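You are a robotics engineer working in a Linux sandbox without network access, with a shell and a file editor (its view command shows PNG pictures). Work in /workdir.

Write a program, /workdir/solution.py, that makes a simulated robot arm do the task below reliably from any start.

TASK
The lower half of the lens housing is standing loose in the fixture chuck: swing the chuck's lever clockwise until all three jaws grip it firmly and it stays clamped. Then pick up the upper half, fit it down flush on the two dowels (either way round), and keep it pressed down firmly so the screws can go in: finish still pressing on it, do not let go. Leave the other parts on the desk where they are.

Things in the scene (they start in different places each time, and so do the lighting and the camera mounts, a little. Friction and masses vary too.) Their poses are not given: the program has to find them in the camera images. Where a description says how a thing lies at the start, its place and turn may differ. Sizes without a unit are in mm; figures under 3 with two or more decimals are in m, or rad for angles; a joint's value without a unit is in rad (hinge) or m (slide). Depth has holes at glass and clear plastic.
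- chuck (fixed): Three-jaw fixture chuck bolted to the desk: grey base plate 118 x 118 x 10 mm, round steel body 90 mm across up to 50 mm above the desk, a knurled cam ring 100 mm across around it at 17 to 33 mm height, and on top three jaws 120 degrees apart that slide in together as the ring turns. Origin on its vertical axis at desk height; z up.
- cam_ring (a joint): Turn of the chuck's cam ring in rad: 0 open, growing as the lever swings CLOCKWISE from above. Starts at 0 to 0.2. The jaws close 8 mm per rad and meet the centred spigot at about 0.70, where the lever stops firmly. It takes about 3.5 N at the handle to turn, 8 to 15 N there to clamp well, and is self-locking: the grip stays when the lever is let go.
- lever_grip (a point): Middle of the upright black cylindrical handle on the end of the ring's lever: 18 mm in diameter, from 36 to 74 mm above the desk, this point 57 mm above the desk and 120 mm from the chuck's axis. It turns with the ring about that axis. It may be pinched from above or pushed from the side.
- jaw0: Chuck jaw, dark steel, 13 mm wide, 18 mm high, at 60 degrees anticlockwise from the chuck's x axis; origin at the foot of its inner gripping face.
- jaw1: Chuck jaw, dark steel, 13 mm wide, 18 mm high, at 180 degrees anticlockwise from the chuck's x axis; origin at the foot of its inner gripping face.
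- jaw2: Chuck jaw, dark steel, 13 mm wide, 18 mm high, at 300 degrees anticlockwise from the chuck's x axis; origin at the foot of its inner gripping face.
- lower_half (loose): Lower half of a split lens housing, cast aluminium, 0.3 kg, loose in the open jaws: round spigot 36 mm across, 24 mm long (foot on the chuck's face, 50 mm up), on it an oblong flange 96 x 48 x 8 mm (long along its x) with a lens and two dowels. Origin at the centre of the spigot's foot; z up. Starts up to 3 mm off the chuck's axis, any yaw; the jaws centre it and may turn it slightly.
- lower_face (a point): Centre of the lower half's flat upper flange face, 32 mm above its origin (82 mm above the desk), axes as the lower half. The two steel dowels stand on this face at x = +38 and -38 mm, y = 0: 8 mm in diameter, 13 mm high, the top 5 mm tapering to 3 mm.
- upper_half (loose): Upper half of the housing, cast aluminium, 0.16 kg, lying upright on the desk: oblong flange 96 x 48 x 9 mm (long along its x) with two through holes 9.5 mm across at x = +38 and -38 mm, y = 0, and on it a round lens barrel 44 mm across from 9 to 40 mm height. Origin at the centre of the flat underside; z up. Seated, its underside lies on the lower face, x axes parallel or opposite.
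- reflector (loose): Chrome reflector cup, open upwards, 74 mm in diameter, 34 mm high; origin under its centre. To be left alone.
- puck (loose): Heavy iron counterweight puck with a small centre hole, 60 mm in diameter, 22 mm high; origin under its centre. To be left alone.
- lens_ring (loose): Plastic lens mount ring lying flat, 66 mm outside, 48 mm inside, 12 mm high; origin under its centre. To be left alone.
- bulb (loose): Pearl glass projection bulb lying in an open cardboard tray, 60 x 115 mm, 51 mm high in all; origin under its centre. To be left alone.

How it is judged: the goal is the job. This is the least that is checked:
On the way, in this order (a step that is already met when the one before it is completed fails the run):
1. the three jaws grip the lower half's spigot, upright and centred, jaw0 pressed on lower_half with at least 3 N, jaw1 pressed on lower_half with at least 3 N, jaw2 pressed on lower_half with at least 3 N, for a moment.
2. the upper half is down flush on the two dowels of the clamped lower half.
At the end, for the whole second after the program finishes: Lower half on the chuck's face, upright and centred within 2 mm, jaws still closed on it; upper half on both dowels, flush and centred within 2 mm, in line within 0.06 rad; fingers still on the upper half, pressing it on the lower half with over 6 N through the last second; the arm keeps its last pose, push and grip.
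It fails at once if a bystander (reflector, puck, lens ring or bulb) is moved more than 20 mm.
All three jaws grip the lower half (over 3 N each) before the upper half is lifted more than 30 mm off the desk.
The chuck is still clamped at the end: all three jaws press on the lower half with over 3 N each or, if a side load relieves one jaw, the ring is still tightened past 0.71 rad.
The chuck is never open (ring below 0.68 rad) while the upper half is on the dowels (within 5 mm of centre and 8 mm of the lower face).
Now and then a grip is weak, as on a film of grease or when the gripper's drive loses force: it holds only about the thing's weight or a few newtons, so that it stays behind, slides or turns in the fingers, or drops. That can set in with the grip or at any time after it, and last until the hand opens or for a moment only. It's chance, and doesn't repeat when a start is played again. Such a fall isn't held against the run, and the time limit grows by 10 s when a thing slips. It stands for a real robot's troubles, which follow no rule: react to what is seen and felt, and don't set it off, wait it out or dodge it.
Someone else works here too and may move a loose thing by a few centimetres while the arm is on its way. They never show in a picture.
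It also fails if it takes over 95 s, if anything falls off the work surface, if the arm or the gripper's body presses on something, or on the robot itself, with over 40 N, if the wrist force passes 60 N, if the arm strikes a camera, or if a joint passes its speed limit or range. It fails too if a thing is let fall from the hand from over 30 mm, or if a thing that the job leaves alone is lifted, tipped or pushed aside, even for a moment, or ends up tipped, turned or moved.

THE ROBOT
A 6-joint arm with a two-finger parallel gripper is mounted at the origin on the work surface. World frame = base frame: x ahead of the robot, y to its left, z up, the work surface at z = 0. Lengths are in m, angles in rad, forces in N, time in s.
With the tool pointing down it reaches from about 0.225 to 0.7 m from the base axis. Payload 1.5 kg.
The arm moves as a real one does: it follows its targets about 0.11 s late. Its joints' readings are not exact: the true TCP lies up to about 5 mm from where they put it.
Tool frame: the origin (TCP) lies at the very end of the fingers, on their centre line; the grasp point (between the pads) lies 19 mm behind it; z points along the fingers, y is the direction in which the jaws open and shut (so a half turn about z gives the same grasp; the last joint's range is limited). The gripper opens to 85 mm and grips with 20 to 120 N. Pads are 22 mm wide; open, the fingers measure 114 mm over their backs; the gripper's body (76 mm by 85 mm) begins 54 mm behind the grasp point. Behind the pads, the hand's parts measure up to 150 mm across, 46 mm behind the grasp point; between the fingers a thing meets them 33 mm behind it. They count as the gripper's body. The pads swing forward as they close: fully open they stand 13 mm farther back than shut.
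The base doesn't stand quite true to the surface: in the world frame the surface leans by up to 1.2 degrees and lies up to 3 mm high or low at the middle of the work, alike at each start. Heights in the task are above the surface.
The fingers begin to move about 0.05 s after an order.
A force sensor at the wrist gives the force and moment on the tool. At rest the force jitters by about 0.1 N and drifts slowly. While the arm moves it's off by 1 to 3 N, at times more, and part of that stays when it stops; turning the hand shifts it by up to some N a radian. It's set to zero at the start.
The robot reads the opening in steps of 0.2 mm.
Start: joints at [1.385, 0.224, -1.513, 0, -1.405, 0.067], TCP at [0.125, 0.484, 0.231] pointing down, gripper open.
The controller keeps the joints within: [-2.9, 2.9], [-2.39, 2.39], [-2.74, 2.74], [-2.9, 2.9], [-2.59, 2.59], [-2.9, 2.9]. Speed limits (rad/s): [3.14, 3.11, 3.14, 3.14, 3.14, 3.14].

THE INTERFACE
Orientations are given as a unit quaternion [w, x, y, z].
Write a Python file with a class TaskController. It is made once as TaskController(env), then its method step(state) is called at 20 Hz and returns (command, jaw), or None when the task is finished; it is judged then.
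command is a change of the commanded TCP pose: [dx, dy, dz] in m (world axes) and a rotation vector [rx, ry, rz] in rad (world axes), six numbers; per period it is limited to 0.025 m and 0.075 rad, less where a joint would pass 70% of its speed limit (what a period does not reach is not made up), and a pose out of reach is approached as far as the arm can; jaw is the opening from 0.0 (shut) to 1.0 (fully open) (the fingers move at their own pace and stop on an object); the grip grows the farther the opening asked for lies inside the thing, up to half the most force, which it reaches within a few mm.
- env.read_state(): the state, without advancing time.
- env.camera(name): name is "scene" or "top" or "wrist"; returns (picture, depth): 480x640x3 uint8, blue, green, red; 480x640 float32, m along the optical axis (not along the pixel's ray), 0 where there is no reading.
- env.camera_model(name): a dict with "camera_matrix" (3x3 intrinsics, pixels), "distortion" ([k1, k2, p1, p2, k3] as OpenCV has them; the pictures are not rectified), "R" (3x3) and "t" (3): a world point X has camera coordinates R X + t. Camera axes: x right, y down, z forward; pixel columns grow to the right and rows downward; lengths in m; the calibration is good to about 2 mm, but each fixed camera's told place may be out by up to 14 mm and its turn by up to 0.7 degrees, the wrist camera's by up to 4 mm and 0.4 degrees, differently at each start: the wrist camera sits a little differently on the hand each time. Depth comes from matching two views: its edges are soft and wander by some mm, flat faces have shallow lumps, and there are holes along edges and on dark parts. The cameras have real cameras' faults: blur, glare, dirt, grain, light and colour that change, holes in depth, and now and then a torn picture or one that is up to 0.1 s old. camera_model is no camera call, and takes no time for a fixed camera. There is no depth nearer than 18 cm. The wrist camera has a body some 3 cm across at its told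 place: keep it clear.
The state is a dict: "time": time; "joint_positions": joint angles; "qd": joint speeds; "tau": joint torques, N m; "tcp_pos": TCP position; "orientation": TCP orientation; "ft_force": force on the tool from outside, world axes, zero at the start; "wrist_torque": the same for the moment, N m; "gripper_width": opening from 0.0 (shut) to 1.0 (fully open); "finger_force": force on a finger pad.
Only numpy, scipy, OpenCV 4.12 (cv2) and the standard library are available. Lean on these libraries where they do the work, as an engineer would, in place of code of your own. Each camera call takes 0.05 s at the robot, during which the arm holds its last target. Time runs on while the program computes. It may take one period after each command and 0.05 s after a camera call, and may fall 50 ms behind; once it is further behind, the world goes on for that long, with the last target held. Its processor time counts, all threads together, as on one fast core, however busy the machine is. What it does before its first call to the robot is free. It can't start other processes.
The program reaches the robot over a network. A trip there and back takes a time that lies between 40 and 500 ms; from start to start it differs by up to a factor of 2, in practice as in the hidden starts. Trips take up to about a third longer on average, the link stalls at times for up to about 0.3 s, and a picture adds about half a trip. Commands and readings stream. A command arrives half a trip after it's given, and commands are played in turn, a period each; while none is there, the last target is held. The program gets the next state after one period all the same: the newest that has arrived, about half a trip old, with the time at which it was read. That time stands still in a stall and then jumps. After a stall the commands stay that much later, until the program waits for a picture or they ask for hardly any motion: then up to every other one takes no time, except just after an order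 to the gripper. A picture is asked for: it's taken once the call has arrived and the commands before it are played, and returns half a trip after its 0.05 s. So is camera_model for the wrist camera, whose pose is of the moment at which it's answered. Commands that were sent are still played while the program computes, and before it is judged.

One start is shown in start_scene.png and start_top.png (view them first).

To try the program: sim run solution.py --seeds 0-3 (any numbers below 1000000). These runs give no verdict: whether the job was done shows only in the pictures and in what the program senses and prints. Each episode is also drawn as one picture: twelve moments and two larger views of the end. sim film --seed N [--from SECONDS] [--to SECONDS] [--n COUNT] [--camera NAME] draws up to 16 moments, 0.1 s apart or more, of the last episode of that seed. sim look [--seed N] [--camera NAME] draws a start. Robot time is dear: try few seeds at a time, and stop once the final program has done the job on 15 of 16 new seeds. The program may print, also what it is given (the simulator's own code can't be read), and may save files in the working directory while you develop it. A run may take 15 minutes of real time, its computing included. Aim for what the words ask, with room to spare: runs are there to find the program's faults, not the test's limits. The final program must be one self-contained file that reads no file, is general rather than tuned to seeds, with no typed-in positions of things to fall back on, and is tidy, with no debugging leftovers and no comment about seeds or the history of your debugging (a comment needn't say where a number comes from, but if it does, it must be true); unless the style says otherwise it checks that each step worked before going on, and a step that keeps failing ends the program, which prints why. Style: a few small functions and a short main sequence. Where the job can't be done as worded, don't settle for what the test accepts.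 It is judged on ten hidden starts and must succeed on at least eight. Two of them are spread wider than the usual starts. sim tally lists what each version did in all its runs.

View /workdir/start_scene.png

View /workdir/start_top.png

```bash
cd /workdir; ls -la; sim --help; sim run --help; sim look --help; sim film --help; nproc; python3 -c "import matplotlib"
```

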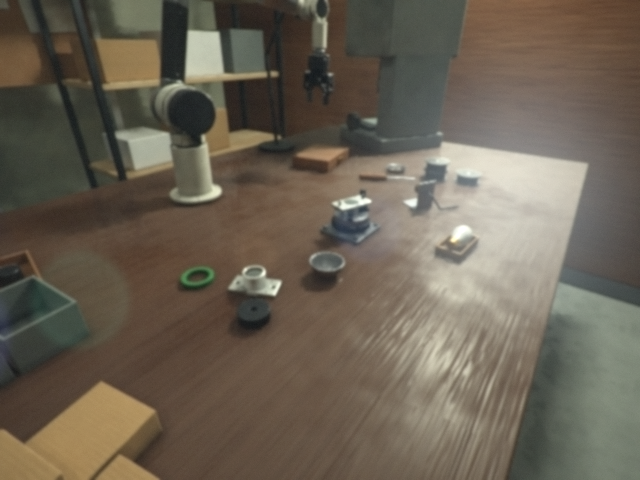

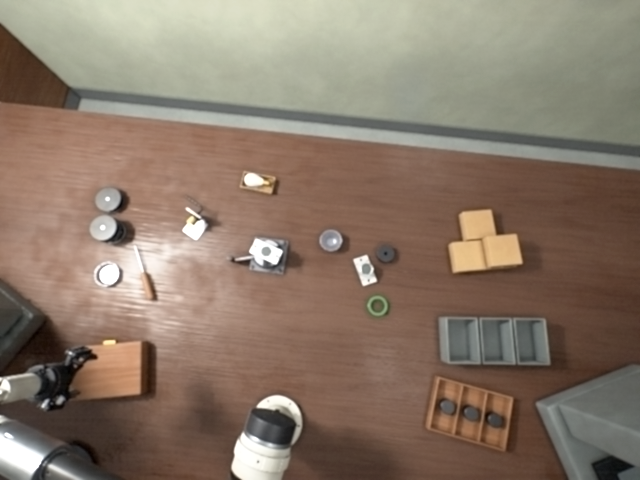

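```text
total 696
drwxr-xr-x  3 agent agent   4096 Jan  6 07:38 .
drwxr-xr-x 23 root  root    4096 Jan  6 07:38 ..
drwxr-xr-x  2 agent agent   4096 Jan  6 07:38 pics
-rw-r--r--  1 agent agent 382468 Jan  1  1970 start_scene.png
-rw-r--r--  1 agent agent 315227 Jan  1  1970 start_top.png
usage: sim [-h] {run,look,film,tally} ...

positional arguments:
  {run,look,film,tally}

options:
  -h, --help            show this help message and exit
usage: sim run [-h] [--seeds SEEDS] [--film] program

positional arguments:
  program

options:
  -h, --help     show this help message and exit
  --seeds SEEDS
  --film
usage: sim look [-h] [--seed SEED] [--camera CAMERA]

options:
  -h, --help       show this help message and exit
  --seed SEED
  --camera CAMERA
usage: sim film [-h] [--seed SEED] [--from START] [--to STOP] [--n N]
                [--camera CAMERA]

options:
  -h, --help       show this help message and exit
  --seed SEED
  --from START
  --to STOP
  --n N
  --camera CAMERA
4
Traceback (most recent call last):
  File "<string>", line 1, in <module>
    import matplotlib
ModuleNotFoundError: No module named 'matplotlib'
```

```bash
cd /workdir; for s in 1 2 3 4 5 6; do sim look --seed $s --camera top; done; sim look --seed 1 --camera wrist; ls pics
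```

```text
picture: /workdir/pics/look_1.png
picture: /workdir/pics/look_2.png
picture: /workdir/pics/look_3.png
picture: /workdir/pics/look_4.png
picture: /workdir/pics/look_5.png
picture: /workdir/pics/look_6.png
picture: /workdir/pics/look_7.png
look_1.png
look_2.png
look_3.png
look_4.png
look_5.png
look_6.png
look_7.png
```

```bash
cd /workdir; python3 -c "
import cv2,numpy as np
I=[cv2.imread(f'pics/look_{i}.png') for i in range(1,7)]
print(I[0].shape)
cv2.imwrite('m.png',np.vstack([np.hstack(I[:3]),np.hstack(I[3:])]))"
```

View /workdir/m.png

View /workdir/pics/look_7.png

```text
(480, 640, 3)
```

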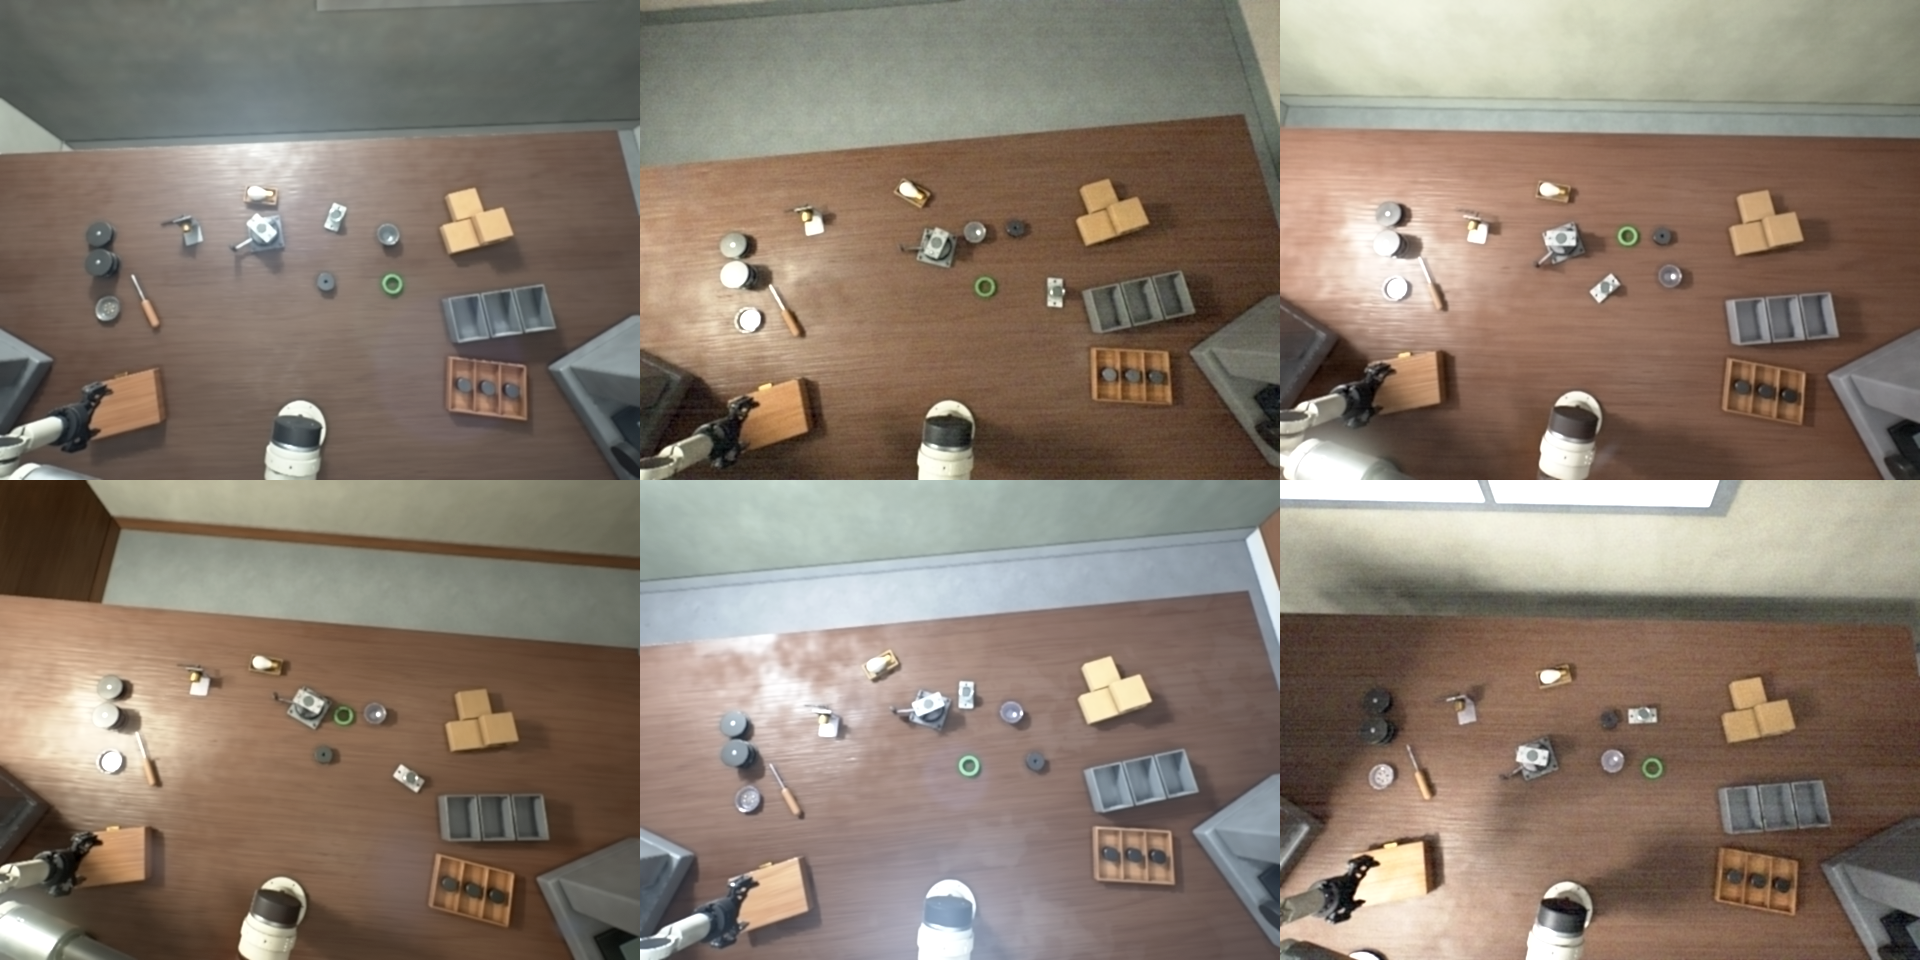

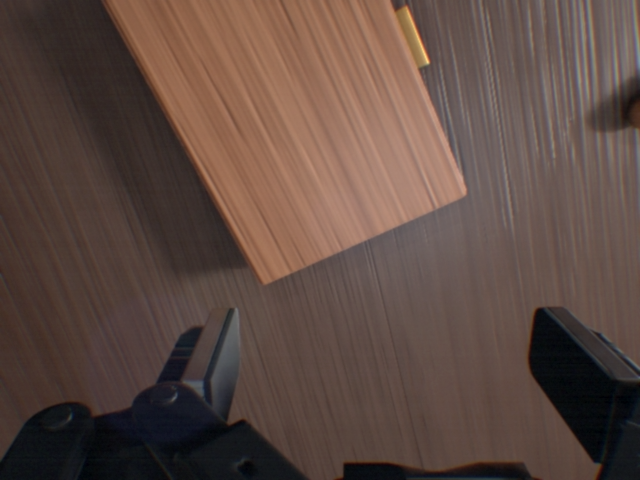

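```bash
cd /workdir; mkdir -p d; cat > ex1.py <<'E'
import numpy as np, pickle, time, os
from scipy.spatial.transform import Rotation as Rot
np.set_printoptions(precision=4,suppress=True)
class TaskController:
    def __init__(s,env):
        s.env=env; s.st=env.read_state(); print(s.st)
        s.p=np.array(s.st['tcp_pos']); q=s.st['orientation']; s.R=Rot.from_quat([*q[1:],q[0]])
        print(s.R.as_matrix()); s.g=s.run(); s.out=[]; s.log=[]
    def snap(s,n):
        t=s.env.read_state()['time']
        im,d=s.env.camera(n); m=s.env.camera_model(n); st=s.env.read_state()
        print(n,t,st['time'],m)
        s.out.append((n,im,d,m,st))
    def move(s,p,R,T):
        p0,R0=s.p.copy(),s.R; rv=(R*R0.inv()).as_rotvec(); n=int(T*20); l=0
        for i in range(1,n+1):
            u=i/n; u=u*u*(3-2*u)
            yield np.r_[(p-p0)*(u-l),rv*(u-l)],1.0
            l=u
        s.p,s.R=np.array(p),R
        for i in range(12): yield np.zeros(6),1.0
        print(p,s.st['tcp_pos'],s.st['joint_positions'],s.st['ft_force'])
    def run(s):
        for n in('top','scene','wrist'): s.snap(n)
        R0=s.R
        for p,yaw in(([.42,.05,.25],-1.3),([.42,.05,.18],-1.3),([.42,-.18,.22],-1.3),([.42,-.18,.14],-1.3)):
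            yield from s.move(np.array(p),Rot.from_rotvec([0,0,yaw])*R0,2.5)
            s.snap('wrist')
        pickle.dump((s.out,s.log),open(f'd/e1_{len(os.listdir("d"))}.pk','wb'))
    def step(s,st):
        s.st=st; s.log.append(st)
        return next(s.g,None)
E
sim run ex1.py --seeds 0-1; ls d
```

```text
seed 0: ran (17.64 s)
  peaks (forces smoothed over 0.04 s; joint_speed as a share of its limit): {'wrist_N': 0.92, 'joint_speed': 0.26}
  printed:
    {'time': 0.0, 'joint_positions': array([ 1.3846,  0.2244, -1.5139,  0.0001, -1.4046,  0.0666]), 'qd': array([ 0.0011, -0.0007, -0.0026, -0.0011, -0.0015, -0.0002]), 'tau': array([  0.1494, -25.2826,  12.6774,  -0.5771,  -0.0099,   0.0082]), 'tcp_pos': array([0.125 , 0.4838, 0.2307]), 'orientation': array([ 0.0004,  0.7906,  0.6123, -0.0005]), 'ft_force': array([0., 0., 0.]), 'wrist_torque': array([-0.    , -0.0006,  0.0004]), 'finger_force': 0.0, 'gripper_width': 1.0009133489461357}
    [[ 0.2501  0.9682 -0.0003]
     [ 0.9682 -0.2501 -0.0012]
     [-0.0012 -0.     -1.    ]]
    top 0.0 0.2667 {'camera_matrix': array([[349.6933,   0.    , 320.8467],
           [  0.    , 349.48  , 244.4067],
           [  0.    ,   0.    ,   1.    ]]), 'distortion': array([0., 0., 0., 0., 0.]), 'R': array([[-0.0304, -0.9995, -0.0051],
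           [-0.9744,  0.0307, -0.2225],
           [ 0.2226, -0.0018, -0.9749]]), 't': array([-0.0791,  0.5848,  1.0912])}
    scene 0.2667 0.6833 {'camera_matrix': array([[350.08,   0.  , 318.3 ],
           [  0.  , 350.08, 240.22],
           [  0.  ,   0.  ,   1.  ]]), 'distortion': array([0., 0., 0., 0., 0.]), 'R': array([[ 0.8054,  0.5926,  0.0087],
           [ 0.3022, -0.398 , -0.8662],
           [-0.5098,  0.7003, -0.4996]]), 't': array([-0.4044, -0.1352,  1.1514])}
    wrist 0.6833 1.3167 {'camera_matrix': array([[493.69,   0.  , 316.42],
           [  0.  , 493.69, 217.2 ],
           [  0.  ,   0.  ,   1.  ]]), 'distortion': array([0., 0., 0., 0., 0.]), 'R': array([[ 0.9682, -0.25  , -0.0003],
           [-0.2393, -0.9271,  0.2885],
           [-0.0724, -0.2793, -0.9575]]), 't': array([0.0216, 0.4415, 0.5225])}
    [0.42 0.05 0.25] [0.4199 0.0503 0.2506] [ 0.1979  0.0004 -1.712   0.0001 -1.4284  0.1799] [ 5.2377 -5.7245 -0.0892]
    wrist 4.3917 5.0417 {'camera_matrix': array([[493.69,   0.  , 316.42],
           [  0.  , 493.69, 217.2 ],
           [  0.  ,   0.  ,   1.  ]]), 'distortion': array([0., 0., 0., 0., 0.]), 'R': array([[ 0.0181, -0.9998, -0.0004],
           [-0.9577, -0.0174,  0.2873],
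           [-0.2872, -0.0049, -0.9578]]), 't': array([0.0643, 0.3608, 0.5183])}
    [0.42 0.05 0.18] [0.4201 0.0503 0.1806] [ 0.1979  0.0463 -1.834   0.0001 -1.2612  0.1799] [ 5.4173 -5.6488  0.0748]
    wrist 8.15 8.775 {'camera_matrix': array([[493.69,   0.  , 316.42],
           [  0.  , 493.69, 217.2 ],
           [  0.  ,   0.  ,   1.  ]]), 'distortion': array([0., 0., 0., 0., 0.]), 'R': array([[ 0.0181, -0.9998, -0.0004],
           [-0.9577, -0.0174,  0.2873],
           [-0.2872, -0.0048, -0.9579]]), 't': array([0.0643, 0.3809, 0.4513])}
    [ 0.42 -0.18  0.22] [ 0.42   -0.1797  0.2205] [-0.3313  0.1106 -1.6683  0.0001 -1.3629 -0.3494] [ 5.2378 -5.746  -0.0192]
    wrist 11.8833 12.5167 {'camera_matrix': array([[493.69,   0.  , 316.42],
           [  0.  , 493.69, 217.2 ],
           [  0.  ,   0.  ,   1.  ]]), 'distortion': array([0., 0., 0., 0., 0.]), 'R': array([[ 0.0182, -0.9998, -0.0004],
           [-0.9576, -0.0176,  0.2874],
           [-0.2874, -0.0048, -0.9578]]), 't': array([-0.1656,  0.3653,  0.4884])}
    [ 0.42 -0.18  0.14] [ 0.4201 -0.1799  0.1406] [-0.3313  0.178  -1.7894 -0.0007 -1.1741 -0.3494] [ 5.359  -5.7674 -0.0007]
    wrist 15.625 16.2417 {'camera_matrix': array([[493.69,   0.  , 316.42],
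           [  0.  , 493.69, 217.2 ],
           [  0.  ,   0.  ,   1.  ]]), 'distortion': array([0., 0., 0., 0., 0.]), 'R': array([[ 0.0182, -0.9998, -0.0004],
           [-0.9577, -0.0175,  0.2872],
           [-0.2871, -0.0048, -0.9579]]), 't': array([-0.1656,  0.3885,  0.4118])}
seed 1: ran (17.72 s)
  peaks (forces smoothed over 0.04 s; joint_speed as a share of its limit): {'wrist_N': 0.62, 'joint_speed': 0.26}
  printed:
    {'time': 0.0, 'joint_positions': array([ 1.3846,  0.2244, -1.5139,  0.0001, -1.4046,  0.0666]), 'qd': array([-0.0006,  0.0005, -0.0022, -0.0002,  0.0032,  0.0019]), 'tau': array([  0.1538, -25.3093,  12.6875,  -0.5741,   0.0126,   0.019 ]), 'tcp_pos': array([0.125 , 0.4838, 0.2307]), 'orientation': array([ 0.0004,  0.7906,  0.6123, -0.0005]), 'ft_force': array([0., 0., 0.]), 'wrist_torque': array([0.0069, 0.0046, 0.0026]), 'finger_force': 0.0, 'gripper_width': 1.0009133489461357}
    [[ 0.2501  0.9682 -0.0003]
     [ 0.9682 -0.2501 -0.0012]
     [-0.0012 -0.     -1.    ]]
    top 0.0 0.275 {'camera_matrix': array([[349.6933,   0.    , 320.8467],
           [  0.    , 349.48  , 244.4067],
           [  0.    ,   0.    ,   1.    ]]), 'distortion': array([0., 0., 0., 0., 0.]), 'R': array([[-0.0388, -0.9991, -0.0173],
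           [-0.9722,  0.0417, -0.2304],
           [ 0.2309,  0.0079, -0.9729]]), 't': array([-0.049 ,  0.5706,  1.1074])}
    scene 0.275 0.625 {'camera_matrix': array([[350.08,   0.  , 318.3 ],
           [  0.  , 350.08, 240.22],
           [  0.  ,   0.  ,   1.  ]]), 'distortion': array([0., 0., 0., 0., 0.]), 'R': array([[ 0.8136,  0.5811,  0.0181],
           [ 0.2773, -0.3604, -0.8906],
           [-0.511 ,  0.7296, -0.4544]]), 't': array([-0.4171, -0.1266,  1.1461])}
    wrist 0.625 1.2667 {'camera_matrix': array([[493.69,   0.  , 316.42],
           [  0.  , 493.69, 217.2 ],
           [  0.  ,   0.  ,   1.  ]]), 'distortion': array([0., 0., 0., 0., 0.]), 'R': array([[ 0.9682, -0.25  , -0.0003],
           [-0.2393, -0.9271,  0.2885],
           [-0.0724, -0.2793, -0.9575]]), 't': array([0.0216, 0.4415, 0.5224])}
    [0.42 0.05 0.25] [0.4199 0.0503 0.2506] [ 0.1979  0.0004 -1.7118  0.0001 -1.4286  0.1799] [-5.2229  0.0443  0.1612]
    wrist 4.3667 5.0167 {'camera_matrix': array([[493.69,   0.  , 316.42],
           [  0.  , 493.69, 217.2 ],
           [  0.  ,   0.  ,   1.  ]]), 'distortion': array([0., 0., 0., 0., 0.]), 'R': array([[ 0.0182, -0.9998, -0.0004],
           [-0.9577, -0.0175,  0.2873],
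           [-0.2873, -0.0049, -0.9578]]), 't': array([0.0643, 0.3608, 0.5183])}
    [0.42 0.05 0.18] [0.4201 0.0503 0.1806] [ 0.1979  0.0463 -1.8341  0.0001 -1.2612  0.1799] [-5.1748 -0.009   0.0387]
    wrist 8.1083 8.7583 {'camera_matrix': array([[493.69,   0.  , 316.42],
           [  0.  , 493.69, 217.2 ],
           [  0.  ,   0.  ,   1.  ]]), 'distortion': array([0., 0., 0., 0., 0.]), 'R': array([[ 0.0181, -0.9998, -0.0004],
           [-0.9577, -0.0175,  0.2873],
           [-0.2872, -0.0049, -0.9578]]), 't': array([0.0643, 0.3809, 0.4512])}
    [ 0.42 -0.18  0.22] [ 0.42   -0.1797  0.2205] [-0.3313  0.1106 -1.6683  0.0001 -1.3629 -0.3494] [-5.2548  0.1527 -0.1116]
    wrist 11.8667 12.5583 {'camera_matrix': array([[493.69,   0.  , 316.42],
           [  0.  , 493.69, 217.2 ],
           [  0.  ,   0.  ,   1.  ]]), 'distortion': array([0., 0., 0., 0., 0.]), 'R': array([[ 0.0182, -0.9998, -0.0004],
           [-0.9576, -0.0176,  0.2874],
           [-0.2874, -0.0048, -0.9578]]), 't': array([-0.1656,  0.3653,  0.4884])}
    [ 0.42 -0.18  0.14] [ 0.4201 -0.1799  0.1406] [-0.3313  0.178  -1.7893 -0.0007 -1.1741 -0.3494] [-5.202  0.032 -0.001]
    wrist 15.6167 16.3083 {'camera_matrix': array([[493.69,   0.  , 316.42],
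           [  0.  , 493.69, 217.2 ],
           [  0.  ,   0.  ,   1.  ]]), 'distortion': array([0., 0., 0., 0., 0.]), 'R': array([[ 0.0182, -0.9998, -0.0004],
           [-0.9577, -0.0175,  0.2871],
           [-0.2871, -0.0048, -0.9579]]), 't': array([-0.1656,  0.3885,  0.4118])}
seed 0 drawn, picture: /workdir/pics/film_2_0.png
seed 1 drawn, picture: /workdir/pics/film_2_1.png
2 run
e1_0.pk
e1_1.pk
```

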